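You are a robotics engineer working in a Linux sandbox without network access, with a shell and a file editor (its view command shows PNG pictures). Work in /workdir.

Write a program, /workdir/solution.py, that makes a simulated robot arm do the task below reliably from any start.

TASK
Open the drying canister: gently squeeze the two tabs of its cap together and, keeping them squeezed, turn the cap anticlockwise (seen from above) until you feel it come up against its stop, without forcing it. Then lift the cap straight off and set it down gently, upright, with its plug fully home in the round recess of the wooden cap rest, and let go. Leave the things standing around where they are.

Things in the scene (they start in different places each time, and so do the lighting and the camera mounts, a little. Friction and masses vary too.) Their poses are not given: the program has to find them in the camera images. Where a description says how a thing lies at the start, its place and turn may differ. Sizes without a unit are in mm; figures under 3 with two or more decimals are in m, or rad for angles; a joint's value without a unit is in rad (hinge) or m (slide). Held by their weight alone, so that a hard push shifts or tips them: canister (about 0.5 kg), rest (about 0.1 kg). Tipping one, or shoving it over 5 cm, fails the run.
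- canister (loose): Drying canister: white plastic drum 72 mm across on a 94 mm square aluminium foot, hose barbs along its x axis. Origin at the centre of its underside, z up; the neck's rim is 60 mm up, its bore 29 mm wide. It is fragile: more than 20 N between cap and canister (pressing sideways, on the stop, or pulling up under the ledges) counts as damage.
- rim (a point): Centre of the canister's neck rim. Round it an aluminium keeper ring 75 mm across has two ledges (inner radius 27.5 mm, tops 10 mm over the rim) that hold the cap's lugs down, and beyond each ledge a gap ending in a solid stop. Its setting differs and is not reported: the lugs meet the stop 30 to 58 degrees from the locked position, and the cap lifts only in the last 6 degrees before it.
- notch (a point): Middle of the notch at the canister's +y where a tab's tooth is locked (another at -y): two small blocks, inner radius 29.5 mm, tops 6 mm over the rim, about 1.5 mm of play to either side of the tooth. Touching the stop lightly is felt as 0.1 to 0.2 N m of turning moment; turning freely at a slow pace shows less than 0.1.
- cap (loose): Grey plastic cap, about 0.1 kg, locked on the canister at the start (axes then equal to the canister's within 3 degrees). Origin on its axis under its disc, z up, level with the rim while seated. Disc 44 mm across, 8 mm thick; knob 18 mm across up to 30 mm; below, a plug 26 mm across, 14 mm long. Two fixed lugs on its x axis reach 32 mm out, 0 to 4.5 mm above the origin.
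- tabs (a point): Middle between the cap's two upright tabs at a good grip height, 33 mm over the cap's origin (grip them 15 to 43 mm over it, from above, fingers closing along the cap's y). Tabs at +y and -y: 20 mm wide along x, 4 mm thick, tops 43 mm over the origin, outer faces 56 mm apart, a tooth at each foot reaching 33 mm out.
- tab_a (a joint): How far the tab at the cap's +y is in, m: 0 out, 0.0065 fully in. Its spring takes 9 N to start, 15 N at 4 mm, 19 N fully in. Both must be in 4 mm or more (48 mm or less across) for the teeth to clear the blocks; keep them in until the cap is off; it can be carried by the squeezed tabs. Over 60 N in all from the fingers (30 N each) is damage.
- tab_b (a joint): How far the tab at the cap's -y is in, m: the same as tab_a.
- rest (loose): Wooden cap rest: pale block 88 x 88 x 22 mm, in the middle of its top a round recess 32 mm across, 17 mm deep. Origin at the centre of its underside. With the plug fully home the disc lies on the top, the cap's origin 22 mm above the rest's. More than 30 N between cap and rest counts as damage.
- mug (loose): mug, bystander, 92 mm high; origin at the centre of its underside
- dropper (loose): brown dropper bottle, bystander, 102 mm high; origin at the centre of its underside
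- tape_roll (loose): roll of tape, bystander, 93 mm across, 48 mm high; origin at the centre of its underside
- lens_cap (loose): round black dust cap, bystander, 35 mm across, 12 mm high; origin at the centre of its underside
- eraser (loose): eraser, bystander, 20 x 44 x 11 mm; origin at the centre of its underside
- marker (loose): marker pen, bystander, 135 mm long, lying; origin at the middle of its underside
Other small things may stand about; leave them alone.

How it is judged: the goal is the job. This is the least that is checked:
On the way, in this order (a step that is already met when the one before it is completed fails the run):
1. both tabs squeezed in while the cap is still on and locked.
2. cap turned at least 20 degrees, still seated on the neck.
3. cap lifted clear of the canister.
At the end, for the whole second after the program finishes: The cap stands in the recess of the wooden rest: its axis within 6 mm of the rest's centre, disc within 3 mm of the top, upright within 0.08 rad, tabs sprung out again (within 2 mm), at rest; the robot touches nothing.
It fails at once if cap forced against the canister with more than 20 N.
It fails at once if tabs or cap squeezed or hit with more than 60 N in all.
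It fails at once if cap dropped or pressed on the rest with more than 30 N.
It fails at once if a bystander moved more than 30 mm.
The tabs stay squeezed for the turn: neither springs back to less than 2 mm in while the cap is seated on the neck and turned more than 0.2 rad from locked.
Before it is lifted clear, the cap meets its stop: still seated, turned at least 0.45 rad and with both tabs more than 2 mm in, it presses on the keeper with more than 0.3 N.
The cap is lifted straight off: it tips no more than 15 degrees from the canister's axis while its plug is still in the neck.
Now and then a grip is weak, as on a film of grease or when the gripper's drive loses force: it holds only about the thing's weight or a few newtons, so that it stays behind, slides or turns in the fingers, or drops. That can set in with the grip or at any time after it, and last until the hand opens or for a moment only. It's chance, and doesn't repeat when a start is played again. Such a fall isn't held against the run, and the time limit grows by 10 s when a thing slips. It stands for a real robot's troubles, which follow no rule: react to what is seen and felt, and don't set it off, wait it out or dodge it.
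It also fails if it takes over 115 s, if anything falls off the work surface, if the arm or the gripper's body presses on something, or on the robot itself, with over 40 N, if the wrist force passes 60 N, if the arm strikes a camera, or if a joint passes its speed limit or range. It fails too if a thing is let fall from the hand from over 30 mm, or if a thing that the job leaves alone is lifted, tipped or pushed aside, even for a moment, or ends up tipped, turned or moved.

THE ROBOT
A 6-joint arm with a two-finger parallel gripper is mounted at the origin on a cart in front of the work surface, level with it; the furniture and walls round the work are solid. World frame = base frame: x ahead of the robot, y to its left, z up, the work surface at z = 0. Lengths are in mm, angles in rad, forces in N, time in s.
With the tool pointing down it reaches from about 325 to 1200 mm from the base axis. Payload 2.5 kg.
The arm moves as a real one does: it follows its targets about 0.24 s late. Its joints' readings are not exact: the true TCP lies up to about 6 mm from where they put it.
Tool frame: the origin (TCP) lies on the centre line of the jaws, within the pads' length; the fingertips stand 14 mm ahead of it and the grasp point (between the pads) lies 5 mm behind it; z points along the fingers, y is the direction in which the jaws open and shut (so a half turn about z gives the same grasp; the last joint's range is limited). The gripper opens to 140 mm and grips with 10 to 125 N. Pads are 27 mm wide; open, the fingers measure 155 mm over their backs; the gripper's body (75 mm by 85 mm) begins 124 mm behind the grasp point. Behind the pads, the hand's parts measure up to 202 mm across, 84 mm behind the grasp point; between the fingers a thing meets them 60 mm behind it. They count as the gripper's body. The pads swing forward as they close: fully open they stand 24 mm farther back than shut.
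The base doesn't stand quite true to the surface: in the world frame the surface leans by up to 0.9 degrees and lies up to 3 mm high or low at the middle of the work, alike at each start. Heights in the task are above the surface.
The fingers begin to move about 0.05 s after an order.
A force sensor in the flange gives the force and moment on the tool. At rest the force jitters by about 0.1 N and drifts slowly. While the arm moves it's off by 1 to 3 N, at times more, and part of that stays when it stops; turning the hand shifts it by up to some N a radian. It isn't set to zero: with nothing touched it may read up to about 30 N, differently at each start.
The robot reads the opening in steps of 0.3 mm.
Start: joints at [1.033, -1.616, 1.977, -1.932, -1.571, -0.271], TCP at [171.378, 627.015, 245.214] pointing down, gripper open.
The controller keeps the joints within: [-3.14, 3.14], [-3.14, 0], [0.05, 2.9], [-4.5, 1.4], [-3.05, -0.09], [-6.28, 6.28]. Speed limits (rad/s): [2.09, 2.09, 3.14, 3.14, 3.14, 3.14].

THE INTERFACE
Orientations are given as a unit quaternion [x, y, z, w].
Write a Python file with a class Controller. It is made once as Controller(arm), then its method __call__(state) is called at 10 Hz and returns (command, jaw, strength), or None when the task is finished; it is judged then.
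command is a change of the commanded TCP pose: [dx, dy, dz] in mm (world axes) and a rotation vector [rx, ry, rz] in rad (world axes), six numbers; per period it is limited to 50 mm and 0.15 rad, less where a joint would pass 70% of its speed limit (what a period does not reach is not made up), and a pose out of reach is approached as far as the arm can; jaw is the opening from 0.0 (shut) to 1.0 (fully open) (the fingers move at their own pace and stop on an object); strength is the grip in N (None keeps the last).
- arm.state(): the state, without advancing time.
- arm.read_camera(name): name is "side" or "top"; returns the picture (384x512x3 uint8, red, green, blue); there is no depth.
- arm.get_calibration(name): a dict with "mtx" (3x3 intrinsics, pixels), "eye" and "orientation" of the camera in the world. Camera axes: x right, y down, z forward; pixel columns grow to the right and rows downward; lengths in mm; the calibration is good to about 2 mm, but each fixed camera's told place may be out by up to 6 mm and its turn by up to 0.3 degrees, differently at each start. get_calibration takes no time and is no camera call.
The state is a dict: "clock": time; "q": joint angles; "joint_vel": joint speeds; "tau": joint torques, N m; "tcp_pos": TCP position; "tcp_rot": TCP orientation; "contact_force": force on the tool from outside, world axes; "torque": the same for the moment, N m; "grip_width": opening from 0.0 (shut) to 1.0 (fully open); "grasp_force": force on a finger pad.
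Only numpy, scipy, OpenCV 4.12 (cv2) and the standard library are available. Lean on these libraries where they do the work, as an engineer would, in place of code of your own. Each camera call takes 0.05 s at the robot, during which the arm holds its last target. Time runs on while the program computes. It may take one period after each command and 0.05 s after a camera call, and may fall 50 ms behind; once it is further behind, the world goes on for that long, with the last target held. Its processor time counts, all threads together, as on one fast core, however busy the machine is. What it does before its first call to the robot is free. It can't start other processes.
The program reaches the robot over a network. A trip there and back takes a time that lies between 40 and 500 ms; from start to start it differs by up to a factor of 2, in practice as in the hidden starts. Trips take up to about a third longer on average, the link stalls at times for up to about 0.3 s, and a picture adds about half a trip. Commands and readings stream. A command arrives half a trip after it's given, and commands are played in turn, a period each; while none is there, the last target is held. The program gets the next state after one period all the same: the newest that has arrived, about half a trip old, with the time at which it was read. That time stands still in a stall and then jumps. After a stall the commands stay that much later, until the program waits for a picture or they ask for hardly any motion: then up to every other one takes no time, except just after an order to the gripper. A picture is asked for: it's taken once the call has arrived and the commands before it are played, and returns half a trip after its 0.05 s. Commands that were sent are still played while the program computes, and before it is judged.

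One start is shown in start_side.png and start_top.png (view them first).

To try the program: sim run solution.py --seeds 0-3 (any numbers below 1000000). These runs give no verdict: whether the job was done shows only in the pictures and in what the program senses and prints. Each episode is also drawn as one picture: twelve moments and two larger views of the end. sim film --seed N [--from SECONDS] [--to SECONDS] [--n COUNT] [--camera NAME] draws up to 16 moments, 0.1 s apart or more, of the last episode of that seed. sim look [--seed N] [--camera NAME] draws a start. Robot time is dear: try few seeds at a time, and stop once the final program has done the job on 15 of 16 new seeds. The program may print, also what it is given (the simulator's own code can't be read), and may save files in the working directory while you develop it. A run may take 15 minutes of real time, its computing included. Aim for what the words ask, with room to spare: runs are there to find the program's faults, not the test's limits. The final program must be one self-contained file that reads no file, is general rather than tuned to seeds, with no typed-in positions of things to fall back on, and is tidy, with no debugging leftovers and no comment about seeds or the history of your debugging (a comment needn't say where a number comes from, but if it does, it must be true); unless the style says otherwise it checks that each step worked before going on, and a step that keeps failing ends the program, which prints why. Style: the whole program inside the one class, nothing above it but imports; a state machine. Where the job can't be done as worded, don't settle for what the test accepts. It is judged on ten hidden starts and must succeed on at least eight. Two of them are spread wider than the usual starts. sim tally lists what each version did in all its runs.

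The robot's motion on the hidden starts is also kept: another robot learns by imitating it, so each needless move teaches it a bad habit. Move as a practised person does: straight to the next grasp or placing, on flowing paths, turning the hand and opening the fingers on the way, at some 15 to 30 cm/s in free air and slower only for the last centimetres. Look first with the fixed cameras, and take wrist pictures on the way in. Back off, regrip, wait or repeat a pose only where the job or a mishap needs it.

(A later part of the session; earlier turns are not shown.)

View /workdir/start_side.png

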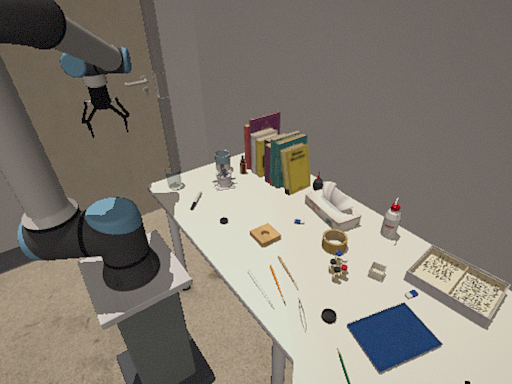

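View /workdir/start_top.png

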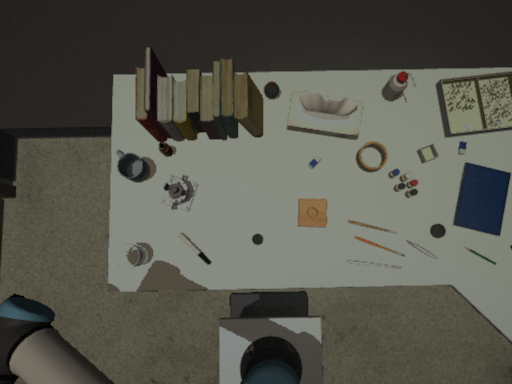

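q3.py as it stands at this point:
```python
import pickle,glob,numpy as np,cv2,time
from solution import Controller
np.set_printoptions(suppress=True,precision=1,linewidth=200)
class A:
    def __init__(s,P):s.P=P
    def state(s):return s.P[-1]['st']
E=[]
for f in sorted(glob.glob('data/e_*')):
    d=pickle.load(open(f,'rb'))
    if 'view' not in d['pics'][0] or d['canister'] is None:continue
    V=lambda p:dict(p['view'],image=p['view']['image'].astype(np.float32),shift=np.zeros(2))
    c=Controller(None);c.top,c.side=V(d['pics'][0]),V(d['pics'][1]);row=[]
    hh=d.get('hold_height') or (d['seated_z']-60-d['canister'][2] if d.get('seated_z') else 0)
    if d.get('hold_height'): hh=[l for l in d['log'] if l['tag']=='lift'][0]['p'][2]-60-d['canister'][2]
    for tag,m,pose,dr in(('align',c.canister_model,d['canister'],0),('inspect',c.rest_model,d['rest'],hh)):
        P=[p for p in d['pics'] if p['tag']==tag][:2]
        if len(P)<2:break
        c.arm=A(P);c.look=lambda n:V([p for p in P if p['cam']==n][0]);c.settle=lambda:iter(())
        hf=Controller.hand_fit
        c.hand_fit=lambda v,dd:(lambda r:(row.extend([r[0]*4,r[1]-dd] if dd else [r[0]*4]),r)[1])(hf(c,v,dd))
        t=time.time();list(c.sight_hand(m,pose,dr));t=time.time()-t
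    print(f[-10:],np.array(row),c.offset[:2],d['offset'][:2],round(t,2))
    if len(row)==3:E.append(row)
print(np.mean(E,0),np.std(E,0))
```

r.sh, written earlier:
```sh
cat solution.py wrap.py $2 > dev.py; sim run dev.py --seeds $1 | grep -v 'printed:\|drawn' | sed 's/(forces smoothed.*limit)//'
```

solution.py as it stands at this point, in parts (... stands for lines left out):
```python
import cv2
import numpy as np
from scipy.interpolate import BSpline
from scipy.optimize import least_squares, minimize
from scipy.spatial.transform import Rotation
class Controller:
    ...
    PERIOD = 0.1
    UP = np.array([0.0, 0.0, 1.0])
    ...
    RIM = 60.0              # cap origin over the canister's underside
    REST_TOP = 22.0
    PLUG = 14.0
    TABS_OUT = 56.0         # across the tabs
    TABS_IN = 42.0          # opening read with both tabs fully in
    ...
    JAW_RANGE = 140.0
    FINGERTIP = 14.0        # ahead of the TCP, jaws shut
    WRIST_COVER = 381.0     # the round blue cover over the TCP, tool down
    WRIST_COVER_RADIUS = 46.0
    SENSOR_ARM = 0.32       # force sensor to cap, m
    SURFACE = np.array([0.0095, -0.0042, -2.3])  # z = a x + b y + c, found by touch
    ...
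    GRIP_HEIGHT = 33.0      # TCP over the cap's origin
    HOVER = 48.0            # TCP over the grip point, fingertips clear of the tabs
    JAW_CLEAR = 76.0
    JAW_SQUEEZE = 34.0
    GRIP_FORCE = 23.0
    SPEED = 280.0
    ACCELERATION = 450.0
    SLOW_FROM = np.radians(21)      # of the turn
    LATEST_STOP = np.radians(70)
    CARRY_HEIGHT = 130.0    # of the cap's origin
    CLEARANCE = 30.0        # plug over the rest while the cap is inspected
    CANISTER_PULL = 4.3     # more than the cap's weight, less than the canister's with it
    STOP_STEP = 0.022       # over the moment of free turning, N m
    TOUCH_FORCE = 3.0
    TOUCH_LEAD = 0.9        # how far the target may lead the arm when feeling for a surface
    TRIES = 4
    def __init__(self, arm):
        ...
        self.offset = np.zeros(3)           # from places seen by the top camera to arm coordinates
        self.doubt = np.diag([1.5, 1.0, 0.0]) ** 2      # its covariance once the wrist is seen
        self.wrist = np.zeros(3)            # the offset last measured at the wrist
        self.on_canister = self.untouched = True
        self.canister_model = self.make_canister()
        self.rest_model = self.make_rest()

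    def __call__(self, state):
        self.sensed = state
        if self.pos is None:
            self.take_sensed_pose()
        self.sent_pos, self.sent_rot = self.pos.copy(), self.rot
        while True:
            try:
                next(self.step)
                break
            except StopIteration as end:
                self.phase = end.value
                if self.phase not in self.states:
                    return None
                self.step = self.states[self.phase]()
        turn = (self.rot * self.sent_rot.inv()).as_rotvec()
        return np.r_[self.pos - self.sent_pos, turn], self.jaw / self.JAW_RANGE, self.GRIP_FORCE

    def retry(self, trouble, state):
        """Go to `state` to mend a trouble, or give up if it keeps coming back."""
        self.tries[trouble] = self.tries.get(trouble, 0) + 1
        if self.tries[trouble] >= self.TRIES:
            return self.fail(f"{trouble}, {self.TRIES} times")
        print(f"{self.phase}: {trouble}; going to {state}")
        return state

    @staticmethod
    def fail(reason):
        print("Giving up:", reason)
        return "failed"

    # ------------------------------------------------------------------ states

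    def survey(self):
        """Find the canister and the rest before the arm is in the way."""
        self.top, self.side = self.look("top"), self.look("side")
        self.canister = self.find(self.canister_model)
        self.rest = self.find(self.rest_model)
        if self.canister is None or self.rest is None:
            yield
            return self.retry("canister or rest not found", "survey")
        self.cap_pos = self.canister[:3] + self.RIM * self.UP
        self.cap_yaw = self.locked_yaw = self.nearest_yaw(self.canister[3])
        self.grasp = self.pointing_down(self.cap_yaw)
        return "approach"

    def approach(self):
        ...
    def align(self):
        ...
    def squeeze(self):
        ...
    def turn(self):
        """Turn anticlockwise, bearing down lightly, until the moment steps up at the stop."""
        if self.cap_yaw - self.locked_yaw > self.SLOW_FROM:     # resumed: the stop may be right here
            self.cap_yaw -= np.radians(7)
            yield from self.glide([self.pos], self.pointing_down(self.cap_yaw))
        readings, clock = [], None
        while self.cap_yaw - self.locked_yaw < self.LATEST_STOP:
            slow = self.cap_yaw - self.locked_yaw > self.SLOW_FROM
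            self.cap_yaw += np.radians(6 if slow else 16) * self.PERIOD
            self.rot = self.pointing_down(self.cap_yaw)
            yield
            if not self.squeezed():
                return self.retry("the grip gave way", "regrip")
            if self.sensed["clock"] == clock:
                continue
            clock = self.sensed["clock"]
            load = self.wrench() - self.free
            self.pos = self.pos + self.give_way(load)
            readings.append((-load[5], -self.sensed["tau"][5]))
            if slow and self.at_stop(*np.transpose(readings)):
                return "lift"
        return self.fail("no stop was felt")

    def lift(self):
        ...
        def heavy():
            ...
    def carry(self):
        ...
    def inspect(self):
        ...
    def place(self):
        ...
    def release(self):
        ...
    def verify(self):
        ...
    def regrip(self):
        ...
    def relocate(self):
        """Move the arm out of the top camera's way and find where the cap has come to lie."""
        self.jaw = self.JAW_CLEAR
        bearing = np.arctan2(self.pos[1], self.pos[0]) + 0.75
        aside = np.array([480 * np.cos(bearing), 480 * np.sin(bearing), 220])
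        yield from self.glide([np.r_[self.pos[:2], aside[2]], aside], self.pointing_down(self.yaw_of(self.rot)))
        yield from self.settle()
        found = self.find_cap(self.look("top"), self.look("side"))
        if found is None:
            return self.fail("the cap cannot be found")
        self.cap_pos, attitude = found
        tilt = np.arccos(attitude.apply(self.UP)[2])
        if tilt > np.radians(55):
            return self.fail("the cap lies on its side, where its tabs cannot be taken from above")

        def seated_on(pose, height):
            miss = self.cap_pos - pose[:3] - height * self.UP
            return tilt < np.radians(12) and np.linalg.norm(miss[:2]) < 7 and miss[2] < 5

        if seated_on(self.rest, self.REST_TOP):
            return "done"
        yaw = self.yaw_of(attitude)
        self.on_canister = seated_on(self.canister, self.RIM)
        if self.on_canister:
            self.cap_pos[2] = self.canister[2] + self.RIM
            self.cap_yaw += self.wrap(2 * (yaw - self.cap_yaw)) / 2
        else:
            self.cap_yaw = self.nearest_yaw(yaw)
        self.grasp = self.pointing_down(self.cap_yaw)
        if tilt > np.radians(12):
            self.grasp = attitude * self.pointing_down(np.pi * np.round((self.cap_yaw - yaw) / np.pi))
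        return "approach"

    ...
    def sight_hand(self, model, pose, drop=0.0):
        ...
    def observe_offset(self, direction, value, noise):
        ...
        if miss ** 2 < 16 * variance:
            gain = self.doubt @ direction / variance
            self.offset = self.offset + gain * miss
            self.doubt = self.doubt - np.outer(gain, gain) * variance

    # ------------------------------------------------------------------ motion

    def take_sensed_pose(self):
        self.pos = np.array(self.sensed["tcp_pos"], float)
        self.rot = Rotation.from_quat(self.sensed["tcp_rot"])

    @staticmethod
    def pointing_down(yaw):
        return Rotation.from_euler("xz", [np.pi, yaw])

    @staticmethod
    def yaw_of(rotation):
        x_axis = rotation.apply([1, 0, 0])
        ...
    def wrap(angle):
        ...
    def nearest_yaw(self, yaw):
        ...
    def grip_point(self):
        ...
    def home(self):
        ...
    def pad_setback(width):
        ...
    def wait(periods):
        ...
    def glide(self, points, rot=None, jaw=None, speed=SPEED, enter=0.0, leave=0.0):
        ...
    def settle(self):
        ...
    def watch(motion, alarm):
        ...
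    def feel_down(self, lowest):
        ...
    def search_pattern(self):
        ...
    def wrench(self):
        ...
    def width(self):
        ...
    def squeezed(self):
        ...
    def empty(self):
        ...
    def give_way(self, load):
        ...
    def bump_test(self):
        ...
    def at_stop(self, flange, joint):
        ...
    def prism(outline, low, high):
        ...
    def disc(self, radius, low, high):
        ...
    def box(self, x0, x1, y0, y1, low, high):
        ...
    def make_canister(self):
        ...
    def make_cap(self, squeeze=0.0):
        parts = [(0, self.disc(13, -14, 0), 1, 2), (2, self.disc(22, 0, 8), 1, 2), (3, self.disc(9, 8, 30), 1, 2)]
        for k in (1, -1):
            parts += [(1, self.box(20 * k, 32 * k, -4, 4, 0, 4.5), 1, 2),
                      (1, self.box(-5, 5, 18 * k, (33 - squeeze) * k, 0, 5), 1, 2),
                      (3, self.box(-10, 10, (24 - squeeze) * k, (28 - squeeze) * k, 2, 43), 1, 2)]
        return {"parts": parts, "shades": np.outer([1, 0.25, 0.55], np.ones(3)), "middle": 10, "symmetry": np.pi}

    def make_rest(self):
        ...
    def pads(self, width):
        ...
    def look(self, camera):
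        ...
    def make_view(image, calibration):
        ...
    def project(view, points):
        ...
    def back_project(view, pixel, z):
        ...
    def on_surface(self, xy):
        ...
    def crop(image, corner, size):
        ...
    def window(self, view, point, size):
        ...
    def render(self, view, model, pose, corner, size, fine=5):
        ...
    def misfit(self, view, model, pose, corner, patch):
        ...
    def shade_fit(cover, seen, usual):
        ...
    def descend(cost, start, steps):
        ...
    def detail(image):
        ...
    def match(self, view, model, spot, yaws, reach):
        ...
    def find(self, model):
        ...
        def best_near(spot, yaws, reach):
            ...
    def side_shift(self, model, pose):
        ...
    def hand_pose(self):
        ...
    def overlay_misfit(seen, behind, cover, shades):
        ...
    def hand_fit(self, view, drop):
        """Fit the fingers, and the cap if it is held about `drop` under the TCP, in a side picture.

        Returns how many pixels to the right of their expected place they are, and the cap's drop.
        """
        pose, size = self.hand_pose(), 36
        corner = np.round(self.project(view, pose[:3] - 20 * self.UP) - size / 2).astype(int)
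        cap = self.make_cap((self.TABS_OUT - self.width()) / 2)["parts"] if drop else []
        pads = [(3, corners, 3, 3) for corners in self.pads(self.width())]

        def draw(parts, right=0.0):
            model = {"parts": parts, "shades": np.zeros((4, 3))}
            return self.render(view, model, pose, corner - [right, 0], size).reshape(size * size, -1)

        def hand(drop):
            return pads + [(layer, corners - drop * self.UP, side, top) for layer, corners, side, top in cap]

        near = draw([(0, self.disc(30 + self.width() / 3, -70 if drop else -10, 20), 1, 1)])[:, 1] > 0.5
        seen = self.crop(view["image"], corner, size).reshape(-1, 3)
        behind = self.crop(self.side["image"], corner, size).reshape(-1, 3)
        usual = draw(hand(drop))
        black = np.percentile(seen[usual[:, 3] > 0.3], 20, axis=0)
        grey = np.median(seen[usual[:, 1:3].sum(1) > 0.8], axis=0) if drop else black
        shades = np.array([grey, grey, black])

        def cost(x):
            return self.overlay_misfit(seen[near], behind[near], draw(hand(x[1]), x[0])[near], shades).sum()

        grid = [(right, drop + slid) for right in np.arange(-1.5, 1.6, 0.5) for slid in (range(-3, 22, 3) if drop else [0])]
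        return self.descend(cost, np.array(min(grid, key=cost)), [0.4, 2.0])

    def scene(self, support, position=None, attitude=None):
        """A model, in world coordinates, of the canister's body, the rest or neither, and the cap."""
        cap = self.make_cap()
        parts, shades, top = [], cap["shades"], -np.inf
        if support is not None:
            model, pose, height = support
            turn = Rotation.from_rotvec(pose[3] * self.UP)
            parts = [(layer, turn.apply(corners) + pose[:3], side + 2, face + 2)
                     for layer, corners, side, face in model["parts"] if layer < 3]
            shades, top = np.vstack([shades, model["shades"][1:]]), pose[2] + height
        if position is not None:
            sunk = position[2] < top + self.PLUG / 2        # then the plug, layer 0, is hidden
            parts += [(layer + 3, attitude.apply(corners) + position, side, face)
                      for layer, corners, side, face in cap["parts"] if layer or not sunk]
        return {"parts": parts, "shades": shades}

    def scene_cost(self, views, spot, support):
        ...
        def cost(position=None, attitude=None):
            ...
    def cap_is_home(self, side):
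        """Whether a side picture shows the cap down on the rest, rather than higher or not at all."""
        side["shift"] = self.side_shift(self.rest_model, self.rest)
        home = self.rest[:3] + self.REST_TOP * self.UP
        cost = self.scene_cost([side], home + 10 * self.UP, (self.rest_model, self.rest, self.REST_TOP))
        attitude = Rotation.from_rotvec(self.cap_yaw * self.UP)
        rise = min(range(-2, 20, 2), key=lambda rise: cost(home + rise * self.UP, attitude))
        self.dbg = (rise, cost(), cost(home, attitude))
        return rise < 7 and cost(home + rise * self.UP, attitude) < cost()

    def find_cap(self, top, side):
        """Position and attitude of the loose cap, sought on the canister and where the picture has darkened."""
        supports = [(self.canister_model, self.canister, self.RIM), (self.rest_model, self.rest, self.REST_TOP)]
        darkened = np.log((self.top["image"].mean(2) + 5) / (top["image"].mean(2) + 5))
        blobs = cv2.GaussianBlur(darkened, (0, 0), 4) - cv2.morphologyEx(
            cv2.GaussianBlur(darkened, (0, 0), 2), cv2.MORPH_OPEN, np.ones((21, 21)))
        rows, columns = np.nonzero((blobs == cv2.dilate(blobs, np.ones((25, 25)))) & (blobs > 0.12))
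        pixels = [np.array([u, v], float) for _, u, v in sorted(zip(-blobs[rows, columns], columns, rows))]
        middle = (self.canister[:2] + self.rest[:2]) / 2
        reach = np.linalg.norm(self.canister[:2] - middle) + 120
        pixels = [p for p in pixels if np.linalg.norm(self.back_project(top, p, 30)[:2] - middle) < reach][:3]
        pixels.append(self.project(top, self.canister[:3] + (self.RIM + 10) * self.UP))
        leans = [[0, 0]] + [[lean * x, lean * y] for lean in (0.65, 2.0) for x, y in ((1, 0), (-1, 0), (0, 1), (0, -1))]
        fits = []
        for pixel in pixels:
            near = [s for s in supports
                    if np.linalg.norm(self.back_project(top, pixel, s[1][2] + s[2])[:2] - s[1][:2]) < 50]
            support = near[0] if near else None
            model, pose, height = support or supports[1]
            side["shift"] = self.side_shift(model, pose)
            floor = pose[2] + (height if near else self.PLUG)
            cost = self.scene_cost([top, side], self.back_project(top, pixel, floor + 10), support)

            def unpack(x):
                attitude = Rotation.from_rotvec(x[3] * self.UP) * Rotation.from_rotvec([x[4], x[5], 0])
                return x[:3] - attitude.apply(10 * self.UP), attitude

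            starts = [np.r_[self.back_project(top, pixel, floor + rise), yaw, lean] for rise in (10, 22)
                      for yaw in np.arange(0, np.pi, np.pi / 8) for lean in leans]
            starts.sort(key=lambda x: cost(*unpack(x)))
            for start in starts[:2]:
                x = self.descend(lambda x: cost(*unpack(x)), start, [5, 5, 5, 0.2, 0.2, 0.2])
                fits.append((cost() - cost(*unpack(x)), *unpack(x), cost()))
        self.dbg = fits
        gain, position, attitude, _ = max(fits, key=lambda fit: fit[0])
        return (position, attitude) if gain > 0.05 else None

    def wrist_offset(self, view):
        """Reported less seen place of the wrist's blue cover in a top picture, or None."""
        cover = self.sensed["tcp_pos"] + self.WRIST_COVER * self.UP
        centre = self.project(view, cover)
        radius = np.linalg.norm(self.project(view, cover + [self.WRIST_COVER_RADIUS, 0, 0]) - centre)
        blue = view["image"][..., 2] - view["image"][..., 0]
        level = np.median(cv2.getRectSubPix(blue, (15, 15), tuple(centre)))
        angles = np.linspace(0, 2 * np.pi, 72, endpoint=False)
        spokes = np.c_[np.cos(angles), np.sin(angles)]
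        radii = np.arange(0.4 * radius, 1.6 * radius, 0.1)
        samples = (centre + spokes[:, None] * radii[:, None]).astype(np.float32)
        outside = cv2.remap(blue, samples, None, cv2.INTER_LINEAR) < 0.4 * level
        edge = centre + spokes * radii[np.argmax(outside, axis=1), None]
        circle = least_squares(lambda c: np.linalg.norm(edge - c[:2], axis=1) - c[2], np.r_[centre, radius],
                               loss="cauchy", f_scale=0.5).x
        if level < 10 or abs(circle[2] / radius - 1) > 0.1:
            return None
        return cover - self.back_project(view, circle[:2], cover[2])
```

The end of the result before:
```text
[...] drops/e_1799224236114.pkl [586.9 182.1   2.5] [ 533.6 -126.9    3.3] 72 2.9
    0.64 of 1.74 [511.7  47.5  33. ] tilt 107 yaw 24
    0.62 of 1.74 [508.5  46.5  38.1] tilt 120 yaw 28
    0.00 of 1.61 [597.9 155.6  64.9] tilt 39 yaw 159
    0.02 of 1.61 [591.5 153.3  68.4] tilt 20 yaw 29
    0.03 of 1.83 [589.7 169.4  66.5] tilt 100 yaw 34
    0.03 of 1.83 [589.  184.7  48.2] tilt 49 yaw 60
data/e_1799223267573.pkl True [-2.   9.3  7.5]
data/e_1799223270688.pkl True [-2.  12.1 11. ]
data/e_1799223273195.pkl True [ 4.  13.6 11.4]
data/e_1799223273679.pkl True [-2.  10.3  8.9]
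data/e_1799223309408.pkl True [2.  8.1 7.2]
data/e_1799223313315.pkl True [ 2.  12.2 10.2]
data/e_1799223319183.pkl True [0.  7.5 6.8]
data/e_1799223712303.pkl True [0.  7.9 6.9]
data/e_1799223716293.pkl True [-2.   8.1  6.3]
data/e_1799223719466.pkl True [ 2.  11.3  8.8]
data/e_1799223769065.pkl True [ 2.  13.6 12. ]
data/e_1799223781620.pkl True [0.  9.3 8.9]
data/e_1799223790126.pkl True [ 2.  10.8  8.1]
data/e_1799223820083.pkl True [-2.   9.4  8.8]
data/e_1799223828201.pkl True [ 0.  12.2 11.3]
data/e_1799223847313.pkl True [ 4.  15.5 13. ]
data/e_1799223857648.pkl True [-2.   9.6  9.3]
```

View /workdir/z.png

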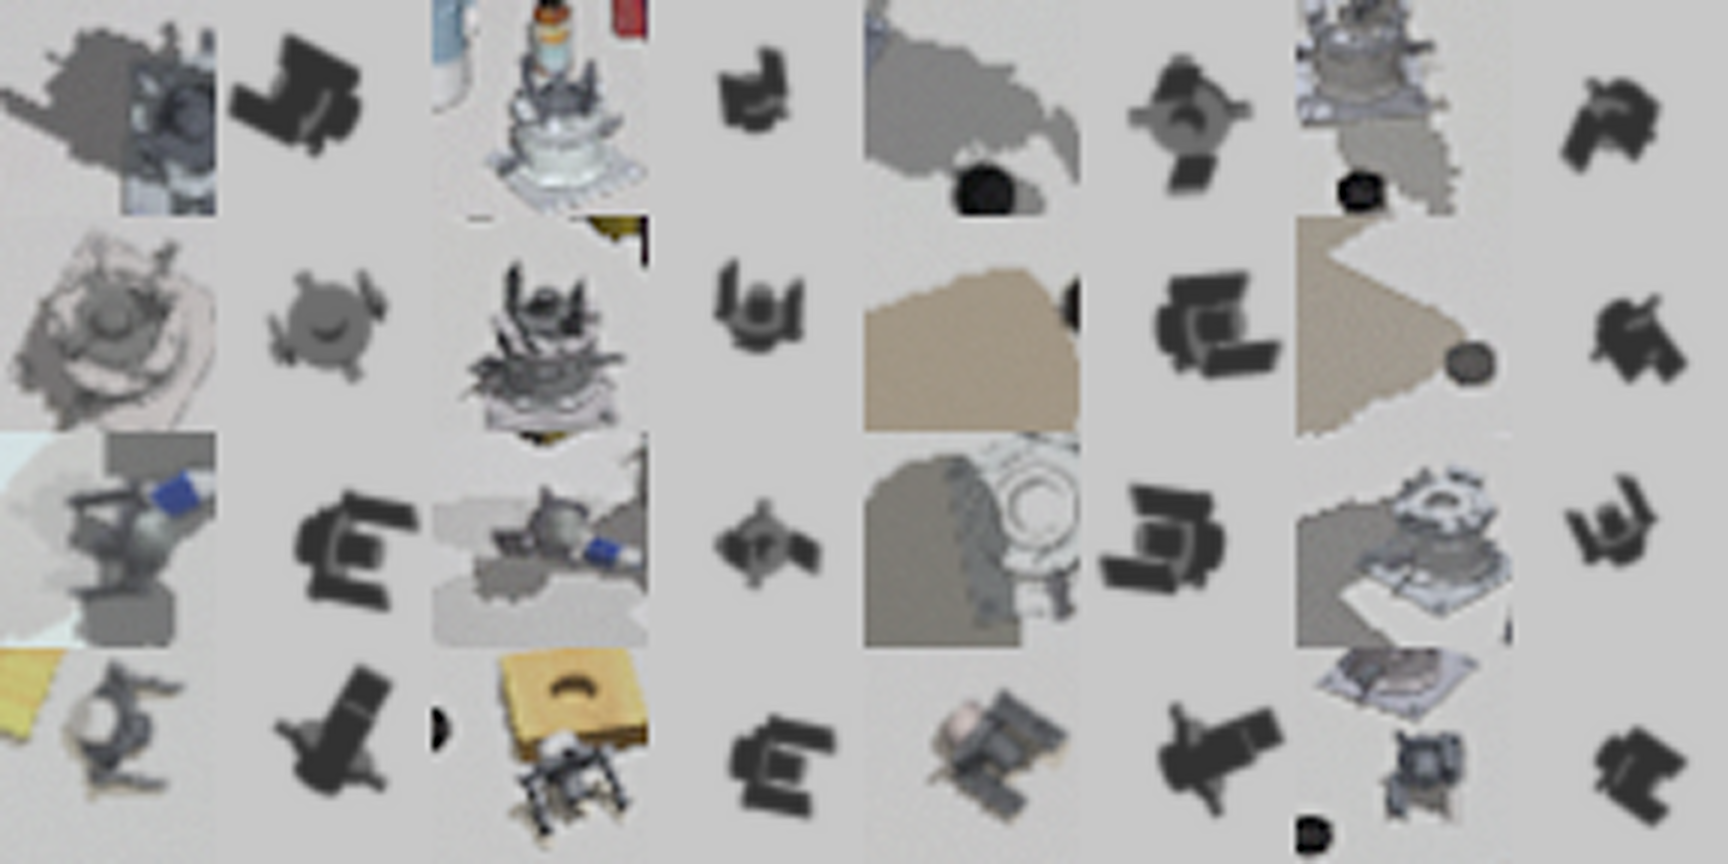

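```bash
cd /workdir; python3 - <<'E'
s=open('solution.py').read()
def rep(a,b):
    global s
    assert s.count(a)==1,(a,s.count(a)); s=s.replace(a,b)
rep('''        """Move the arm out of the top camera's way and find where the cap has come to lie."""
        self.jaw = self.JAW_CLEAR
        bearing = np.arctan2(self.pos[1], self.pos[0]) + 0.75
        aside = np.array([480 * np.cos(bearing), 480 * np.sin(bearing), 220])
        yield from self.glide([np.r_[self.pos[:2], aside[2]], aside], self.pointing_down(self.yaw_of(self.rot)))
''','''        """Find where the cap has come to lie, with the arm and its shadow as they were in the survey."""
        self.jaw = self.JAW_CLEAR
        yield from self.glide([self.pos + 30 * self.UP], leave=120)
        route = [np.r_[self.pos[:2], self.park_pos[2]], self.park_pos]
        yield from self.glide(route, self.park_rot, enter=120)
''')
rep('''            self.take_sensed_pose()
''','''            self.pos = np.array(state["tcp_pos"], float)
            self.rot = Rotation.from_quat(state["tcp_rot"])
            self.park_pos, self.park_rot = self.pos.copy(), self.rot
''')
a=s.index("    def take_sensed_pose");b=s.index("    @staticmethod\n    def pointing_down");s=s[:a]+s[b:]
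rep("(0, self.disc(13, -14, 0), 1, 2), (2","(0, self.disc(13, -14, 0), 3, 3), (2")
rep("np.outer([1, 0.25, 0.55], np.ones(3)), \"middle\": 10, \"symmetry\": np.pi}","np.outer([1, 0.3, 0.55, 0.75], np.ones(3))}")
rep("side + 2, face + 2","side + 3, face + 3")
rep('cap = self.make_cap((self.TABS_OUT - self.width()) / 2)["parts"] if drop else []','cap = self.make_cap((self.TABS_OUT - self.width()) / 2)["parts"] if drop else []')
rep("pads = [(3, corners, 3, 3) for","pads = [(3, corners, 4, 4) for");rep('"shades": np.zeros((4, 3))','"shades": np.zeros((5, 3))');rep("usual[:, 3] > 0.3","usual[:, 4] > 0.3");rep("[grey, grey, black]","[grey, grey, 1.2 * grey, black]")
rep("        self.dbg = (rise, cost(), cost(home, attitude))\n","")
a=s.index("    def find_cap");b=s.index("    def wrist_offset")
s=s[:a]+'''    def fit_cap(self, views, spot, support):
        """The cap's best pose near a spot on a support, or on the table: (gain in fit, position, attitude)."""
        cost = self.scene_cost(views, spot + 10 * self.UP, support)
        corners = np.vstack([part[1] for part in self.make_cap()["parts"]])

        def unpack(x):
            attitude = Rotation.from_rotvec(x[3] * self.UP) * Rotation.from_rotvec([x[4], x[5], 0])
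            position = x[:3] - attitude.apply(10 * self.UP)
            if support is None:
                position[2] = self.on_surface(position)[2] - attitude.apply(corners)[:, 2].min()
            return position, attitude

        def penalised(x):
            astray = (np.linalg.norm(x[:3] - spot - 10 * self.UP) / 25) ** 2 + (x[4] ** 2 + x[5] ** 2) / 0.7 ** 2
            return cost(*unpack(x)) + (0.06 if support else 0.002) * astray

        tilts = [0.65] if support else [0.65, 1.7, 2.05]
        leans = [(0, 0)] + [(t * x, t * y) for t in tilts for x, y in ((1, 0), (-1, 0), (0, 1), (0, -1))]
        starts = [np.r_[spot + rise * self.UP, yaw, lean] for rise in ((10, 22) if support else (10,))
                  for yaw in np.arange(0, np.pi, np.pi / 10) for lean in leans]
        ends = [self.descend(penalised, start, [5, 5, 5, 0.2, 0.2, 0.2])
                for start in sorted(starts, key=penalised)[:3 if support else 6]]
        best = min(ends, key=penalised)
        return cost() - penalised(best), *unpack(best)

    def find_cap(self, top, side):
        """Position and attitude of the loose cap: on the canister, or where the top picture has darkened."""
        side["shift"] = self.side_shift(self.canister_model, self.canister)
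        gain, *pose = self.fit_cap([top, side], self.canister[:3] + self.RIM * self.UP,
                                   (self.canister_model, self.canister, self.RIM))
        self.dbg = [(gain, *pose, 0)]
        if gain > 0.08:
            return pose
        darkened = cv2.GaussianBlur(np.log((self.top["image"].mean(2) + 5) / (top["image"].mean(2) + 5)), (0, 0), 4)
        table = np.zeros(darkened.shape, np.uint8)
        outline = np.array([[300, -550, 0], [850, -550, 0], [850, 450, 0], [300, 450, 0]])
        cv2.fillConvexPoly(table, self.project(top, outline).astype(np.int32), 1)
        pixel = np.array(cv2.minMaxLoc(darkened, table)[3], float)
        side["shift"] = self.side_shift(self.rest_model, self.rest)
        spot = self.back_project(top, pixel, self.rest[2] + 30) - 10 * self.UP
        support = None
        if np.linalg.norm((spot - self.rest[:3])[:2]) < 45:
            support = (self.rest_model, self.rest, self.REST_TOP)
        gain, *pose = self.fit_cap([top, side], spot, support)
        self.dbg += [(gain, *pose, 0)]
        return pose if gain > 0.08 else None

'''+s[b:]
open('solution.py','w').write(s)
E
export OMP_NUM_THREADS=1; python3 q7.py; python3 q3.py | tail -1
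```

View /workdir/z.png

```text
drops/e_1799224173464.pkl [566.  195.4   2.2] [ 585.6 -256.7    4.3] 35 1.6
    0.19 of 0.00 [570.8 202.   57.6] tilt 12 yaw 19
drops/e_1799224176111.pkl [513.6  76.1   2.3] [ 621.  -104.8    4. ] 3 1.9
    0.46 of 0.00 [521.5  68.2  80.9] tilt 40 yaw 10
drops/e_1799224177746.pkl [565.7  93.3   2.7] [ 596.7 -119.3    3.9] 27 1.4
    0.30 of 0.00 [566.7  96.8  62.3] tilt 1 yaw 29
drops/e_1799224184002.pkl [509.8  -9.6   2.6] [650.1 -44.8   4.1] 50 1.5
    0.38 of 0.00 [511.2  -9.   63.9] tilt 6 yaw 48
drops/e_1799224214478.pkl [433.   68.    1.5] [ 567.7 -287.1    4.3] 28 3.0
    0.05 of 0.00 [444.4  64.1  59. ] tilt 12 yaw 87
    0.36 of 0.00 [267.4 161.2  23. ] tilt 45 yaw 92
drops/e_1799224220346.pkl [570.7  93.3   2.8] [ 530.8 -177.6    3.5] 66 2.9
    0.02 of 0.00 [573.8  91.8  56.7] tilt 2 yaw 59
    0.38 of 0.00 [395.9 214.2  34.1] tilt 93 yaw 85
drops/e_1799224222865.pkl [573.8  58.5   2.9] [457.3 -40.2   2.2] 54 2.4
    0.02 of 0.00 [576.1  55.7  62. ] tilt 10 yaw 44
    1.17 of 0.00 [441.2 322.   26.5] tilt 51 yaw 41
drops/e_1799224236114.pkl [586.9 182.1   2.5] [ 533.6 -126.9    3.3] 72 2.4
    0.00 of 0.00 [583.8 181.9  59.1] tilt 3 yaw 70
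    0.29 of 0.00 [384.2 322.   33.9] tilt 98 yaw 12
[-0.4 -0.9  0.6] [1.3 1.5 1.5]
```

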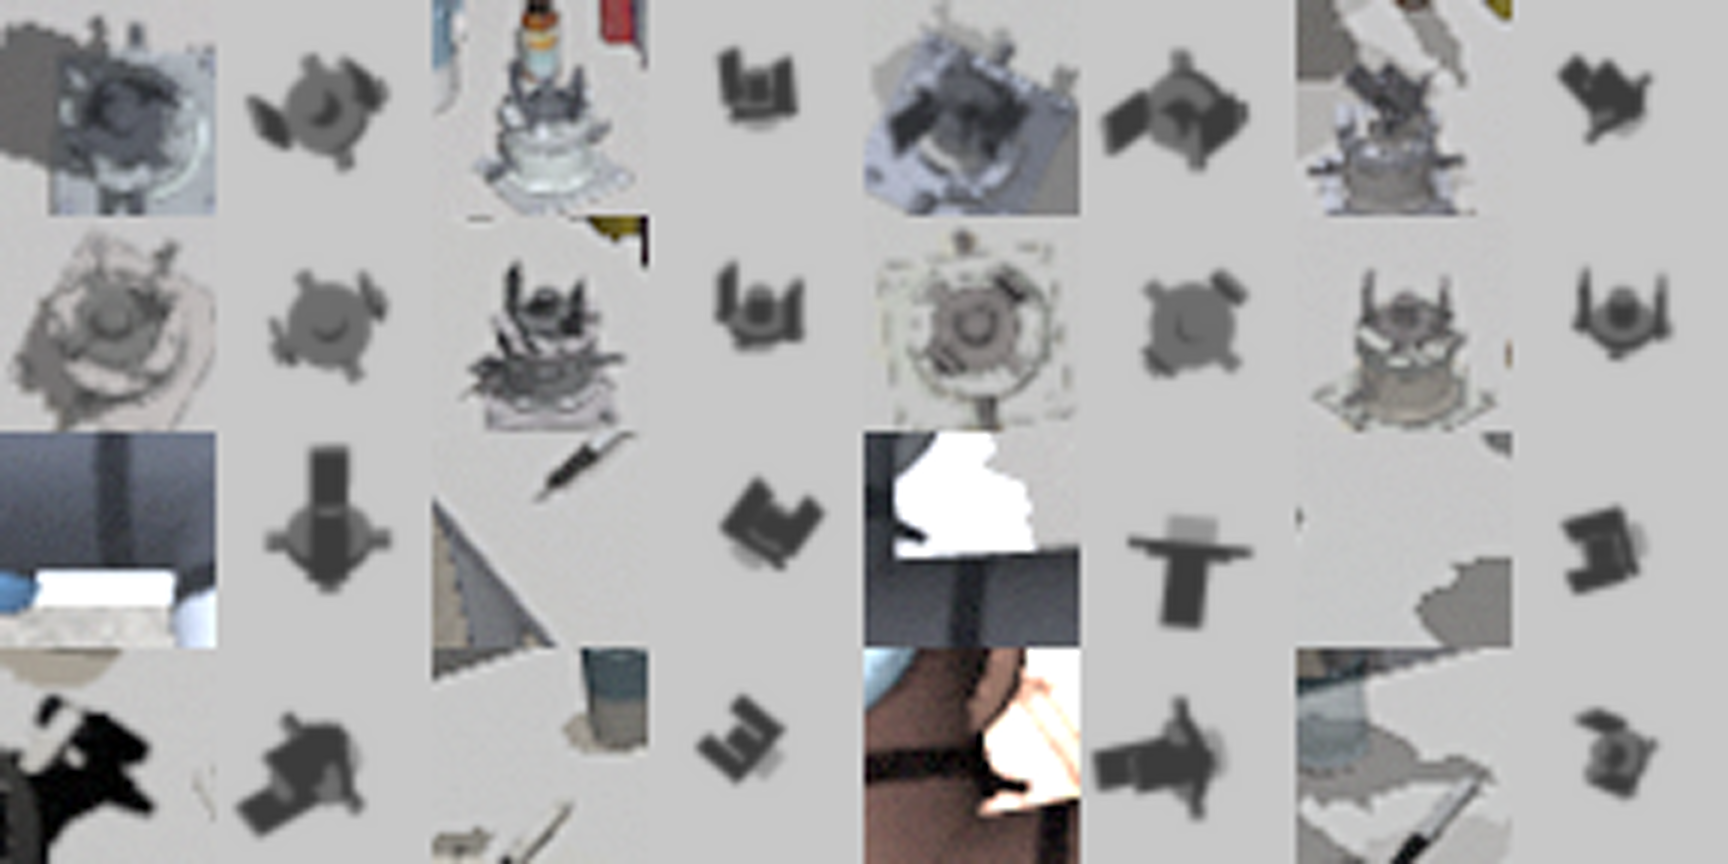

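```bash
cd /workdir; python3 - <<'E'
s=open('solution.py').read()
def rep(a,b):
    global s
    assert s.count(a)==1,(a,s.count(a)); s=s.replace(a,b)
s=s.replace("        self.dbg = [(gain, *pose, 0)]\n","").replace("        self.dbg += [(gain, *pose, 0)]\n","").replace("gain > 0.08","gain > 0.1")
a=s.index("        self.cap_pos, attitude = found");b=s.index('        return "approach"\n\n    # ---')
s=s[:a]+'''        position, attitude = found
        tilt, yaw = np.arccos(attitude.apply(self.UP)[2]), self.yaw_of(attitude)
        if tilt > np.radians(55):
            return self.fail("the cap lies on its side, where its tabs cannot be taken from above")
        upright = tilt < np.radians(15)

        def seated_on(pose, height, slack):
            miss = position - pose[:3] - height * self.UP
            return upright and np.linalg.norm(miss[:2]) < slack and miss[2] < 5

        if seated_on(self.rest, self.REST_TOP, 7):
            return "done"
        self.on_canister = self.on_canister and seated_on(self.canister, self.RIM, 10)
        if not self.on_canister:            # a seated cap can only be as it was left
            self.cap_pos = position
            self.cap_yaw = self.nearest_yaw(yaw)
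        self.grasp = self.pointing_down(self.cap_yaw)
        if not upright:
            self.grasp = attitude * self.pointing_down(np.pi * np.round((self.cap_yaw - yaw) / np.pi))
'''+s[b:]
rep('''            self.pos = self.pos + self.give_way(load)
''','''            give = self.give_way(load)
            self.pos = self.pos + give
            self.cap_pos[:2] += give[:2]
''')
rep("        attitude = Rotation.from_rotvec(self.cap_yaw * self.UP)\n        rise","        attitude = Rotation.from_rotvec(self.yaw_of(self.rot) * self.UP)\n        rise")
open('solution.py','w').write(s)
w=open('wrap.py').read()
w=w.replace("    def __call__","""    def fit_cap(s,*a):
        r=super().fit_cap(*a);print('  fit gain %.2f'%r[0],r[1].round(),'tilt %.0f yaw %.0f'%(np.degrees(np.arccos(r[2].apply([0,0,1])[2])),np.degrees(s.yaw_of(r[2]))),'can',s.canister[:3].round(),'rest',s.rest[:3].round());return r
    def __call__""")
open('wrap.py','w').write(w)
E
cat > t2.py <<'E'
import os
_call=Controller.__call__
def call(s,st):
    if not hasattr(s,'mode'):
        for i in range(99):
            try: os.mkdir('lock/%d'%i);break
            except OSError: pass
        s.mode=open('modes').read().split()[i];print('MODE',s.mode);s.n=0
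        if s.mode=='high': s.GRIP_HEIGHT=45.
    if s.mode=='high' and s.phase=='carry' and not s.n: s.hold_height-=12;s.n=1
    if s.mode=='miss' and s.phase=='place' and not s.n: s.n=1
    if s.mode=='miss' and s.phase=='carry' and not s.n: s.cap_in_hand=s.cap_in_hand+[4,4,0];s.n=1
    r=_call(s,st)
    if r is None or s.mode in('high','miss'): return r
    ph,k,w=s.mode.split(':');k=int(k)
    if sum(l['tag']==ph for l in s.log)>=k and s.n<4:
        s.n+=1;return r[0],float(w)/140,r[2]
    return r
Controller.__call__=call
E
echo "lift:12:57 turn:18:57 carry:8:57 place:4:57 high miss carry:11:57 lift:17:57" > modes; rm -rf lock; mkdir lock; sh r.sh 30-37 t2.py
```

```text
seed 30: ran (53.8 s, 4.41 s of it while the program computed)
  peaks : {'wrist_N': 5.91, 'joint_speed': 0.36}
    MODE carry:8:57
    lift: the canister came up with the cap; going to turn
    carry: the cap slipped out; going to relocate
      fit gain 0.05 [447.  31.  60.] tilt 6 yaw 53 can [449.  35.   2.] rest [670. -56.   4.]
      fit gain 0.97 [575.  -5.  22.] tilt 46 yaw 75 can [449.  35.   2.] rest [670. -56.   4.]
    data/e_1799224649873.pkl approach 0.0 | align 4.9 | ([8.5 0.7] miss 0.8) | squeeze 5.3 | ([ 7.6 -1.4] miss 2.9) | turn 8.5 | lift 15.6 | turn 18.1 | lift 20.8 | carry 22.5 | relocate 24.1 | approach 28.6 | squeeze 36.4 | lift 38.9 | carry 40.3 | inspect 41.6 | (slid 1.3) | ([ 6.3 -1.4] miss 2.0) | place 42.1 | release 50.4 | verify 51.6 | done 52.0
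      can [449.  35.] yaw 2 turned 73.4 Fz -2.9..4.0 M med -0.153 min -0.583 | touch dz 2.52 Fplace 6.7 lat 0.04
      width 40.9..56.9 g 0.0..24.5 sink -0.36
seed 31: ran (34.12 s, 1.43 s of it while the program computed)
  peaks : {'wrist_N': 10.19, 'joint_speed': 0.25}
    MODE lift:12:57
    inspect: the cap hangs 13 mm lower in the fingers than expected
    data/e_1799224621880.pkl approach 0.0 | align 5.0 | ([-3.8 -5.5] miss 2.8) | squeeze 5.4 | ([-4.6 -7.1] miss 2.1) | turn 8.6 | lift 14.8 | carry 16.6 | inspect 18.5 | (slid 12.7) | ([-4.3 -4.4] miss 1.0) | place 18.9 | release 30.7 | verify 31.9 | done 32.3
      can [636.  99.] yaw -5 turned 48.7 Fz -1.6..4.5 M med -0.189 min -0.331 | touch dz -0.11 Fplace 10.6 lat 0.23
      width 39.6..56.9 g 0.0..26.0 sink 0.05
seed 32: stopped at 19.98 s: the force at the wrist passed 60 N (19.98 s, 1.52 s of it while the program computed)
  peaks : {'wrist_N': 60.33, 'joint_speed': 0.26}
    MODE place:4:57
    place: the plug met the top of the rest; trying beside
seed 33: ran (27.8 s, 1.48 s of it while the program computed)
  peaks : {'wrist_N': 8.83, 'joint_speed': 0.24}
    MODE turn:18:57
    turn: the grip gave way; going to regrip
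    data/e_1799224619358.pkl approach 0.0 | align 4.6 | ([ 1.1 -5.2] miss -1.2) | squeeze 4.9 | ([ 1.6 -4.4] miss -1.2) | turn 8.0 | regrip 10.1 | squeeze 10.7 | turn 12.7 | lift 14.3 | carry 16.0 | inspect 17.9 | (slid -2.0) | ([ 0.8 -2.5] miss 2.2) | place 18.3 | release 24.6 | verify 25.8 | done 26.1
      can [592. 202.] yaw -18 turned 25.4 Fz -0.3..5.0 M med -0.011 min -0.030 | touch dz -0.74 Fplace 11.3 lat 0.14
      width 41.3..44.5 g 16.9..23.3 sink 0.00
seed 34: ran (37.62 s, 1.47 s of it while the program computed)
  peaks : {'wrist_N': 9.71, 'joint_speed': 0.31}
    MODE high
    inspect: the cap hangs 15 mm lower in the fingers than expected
    data/e_1799224664851.pkl approach 0.0 | align 4.4 | ([6.2 2.6] miss -3.2) | squeeze 4.8 | ([6.4 3.5] miss -1.2) | turn 8.2 | lift 14.8 | carry 16.5 | inspect 18.2 | (slid 14.7) | ([4.5 2.8] miss 1.0) | place 18.8 | release 34.1 | verify 35.3 | done 35.7
      can [396. 191.] yaw 7 turned 51.1 Fz -0.3..5.5 M med -0.168 min -0.339 | touch dz -3.09 Fplace 10.0 lat 0.04
      width 40.3..40.6 g 22.3..23.2 sink -0.09
seed 35: ran (30.16 s, 1.56 s of it while the program computed)
  peaks : {'wrist_N': 5.77, 'joint_speed': 0.24}
    MODE miss
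    data/e_1799224664551.pkl approach 0.0 | align 4.5 | ([ 4.2 -6.3] miss 2.6) | squeeze 5.0 | ([ 3.9 -3.8] miss -3.5) | turn 8.1 | lift 15.8 | carry 17.5 | inspect 19.9 | (slid -7.4) | ([1.5 0.4] miss 5.9) | place 20.3 | release 26.9 | verify 28.1 | done 28.4
      can [568. 213.] yaw 26 turned 57.7 Fz -0.2..5.2 M med 0.051 min -0.021 | touch dz -0.96 Fplace 6.9 lat 0.21
      width 40.9..41.3 g 22.4..23.2 sink -0.08
seed 36: ran (47.16 s, 4.81 s of it while the program computed)
  peaks : {'wrist_N': 6.7, 'joint_speed': 0.44}
    MODE carry:11:57
    carry: the cap slipped out; going to relocate
      fit gain 0.09 [586. 239.  88.] tilt 12 yaw -177 can [594. 224.   2.] rest [ 537. -208.    4.]
      fit gain 0.83 [563.  -9.  22.] tilt 41 yaw 26 can [594. 224.   2.] rest [ 537. -208.    4.]
    data/e_1799224686854.pkl approach 0.0 | align 4.7 | ([ 8.6 -1.8] miss 2.3) | squeeze 5.0 | ([ 9.  -0.9] miss -1.2) | turn 8.3 | lift 14.5 | carry 16.1 | relocate 18.0 | approach 22.6 | squeeze 30.5 | lift 33.0 | carry 34.4 | inspect 35.9 | (slid 2.9) | ([7.3 1.8] miss 3.6) | place 36.3 | release 43.8 | verify 45.0 | done 45.4
      can [594. 224.] yaw -10 turned 35.3 Fz -0.1..6.5 M med -0.006 min -0.077 | touch dz 3.30 Fplace 7.8 lat 0.14
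      width 40.9..56.9 g 0.0..23.5 sink -0.00
seed 37: ran (42.34 s, 2.85 s of it while the program computed)
  peaks : {'wrist_N': 11.75, 'joint_speed': 0.28}
    MODE lift:17:57
    carry: the cap slipped out; going to relocate
      fit gain 0.47 [542. 183.  64.] tilt 1 yaw 46 can [542. 183.   2.] rest [497. -78.   3.]
    data/e_1799224711319.pkl approach 0.0 | align 4.6 | ([-2.6 -5.1] miss -0.5) | squeeze 5.0 | ([-2.4 -4.1] miss -1.2) | turn 8.2 | lift 12.4 | carry 14.1 | relocate 14.8 | approach 18.5 | squeeze 23.8 | turn 26.2 | lift 28.3 | carry 30.1 | inspect 31.7 | (slid -1.1) | ([-2.  -3.6] miss 2.8) | place 32.1 | release 39.0 | verify 40.2 | done 40.6
      can [542. 183.] yaw 11 turned 38.6 Fz -1.0..5.0 M med -0.052 min -0.233 | touch dz -0.60 Fplace 12.1 lat 0.15
      width 40.9..56.9 g 0.0..22.9 sink 0.01
8 run
```

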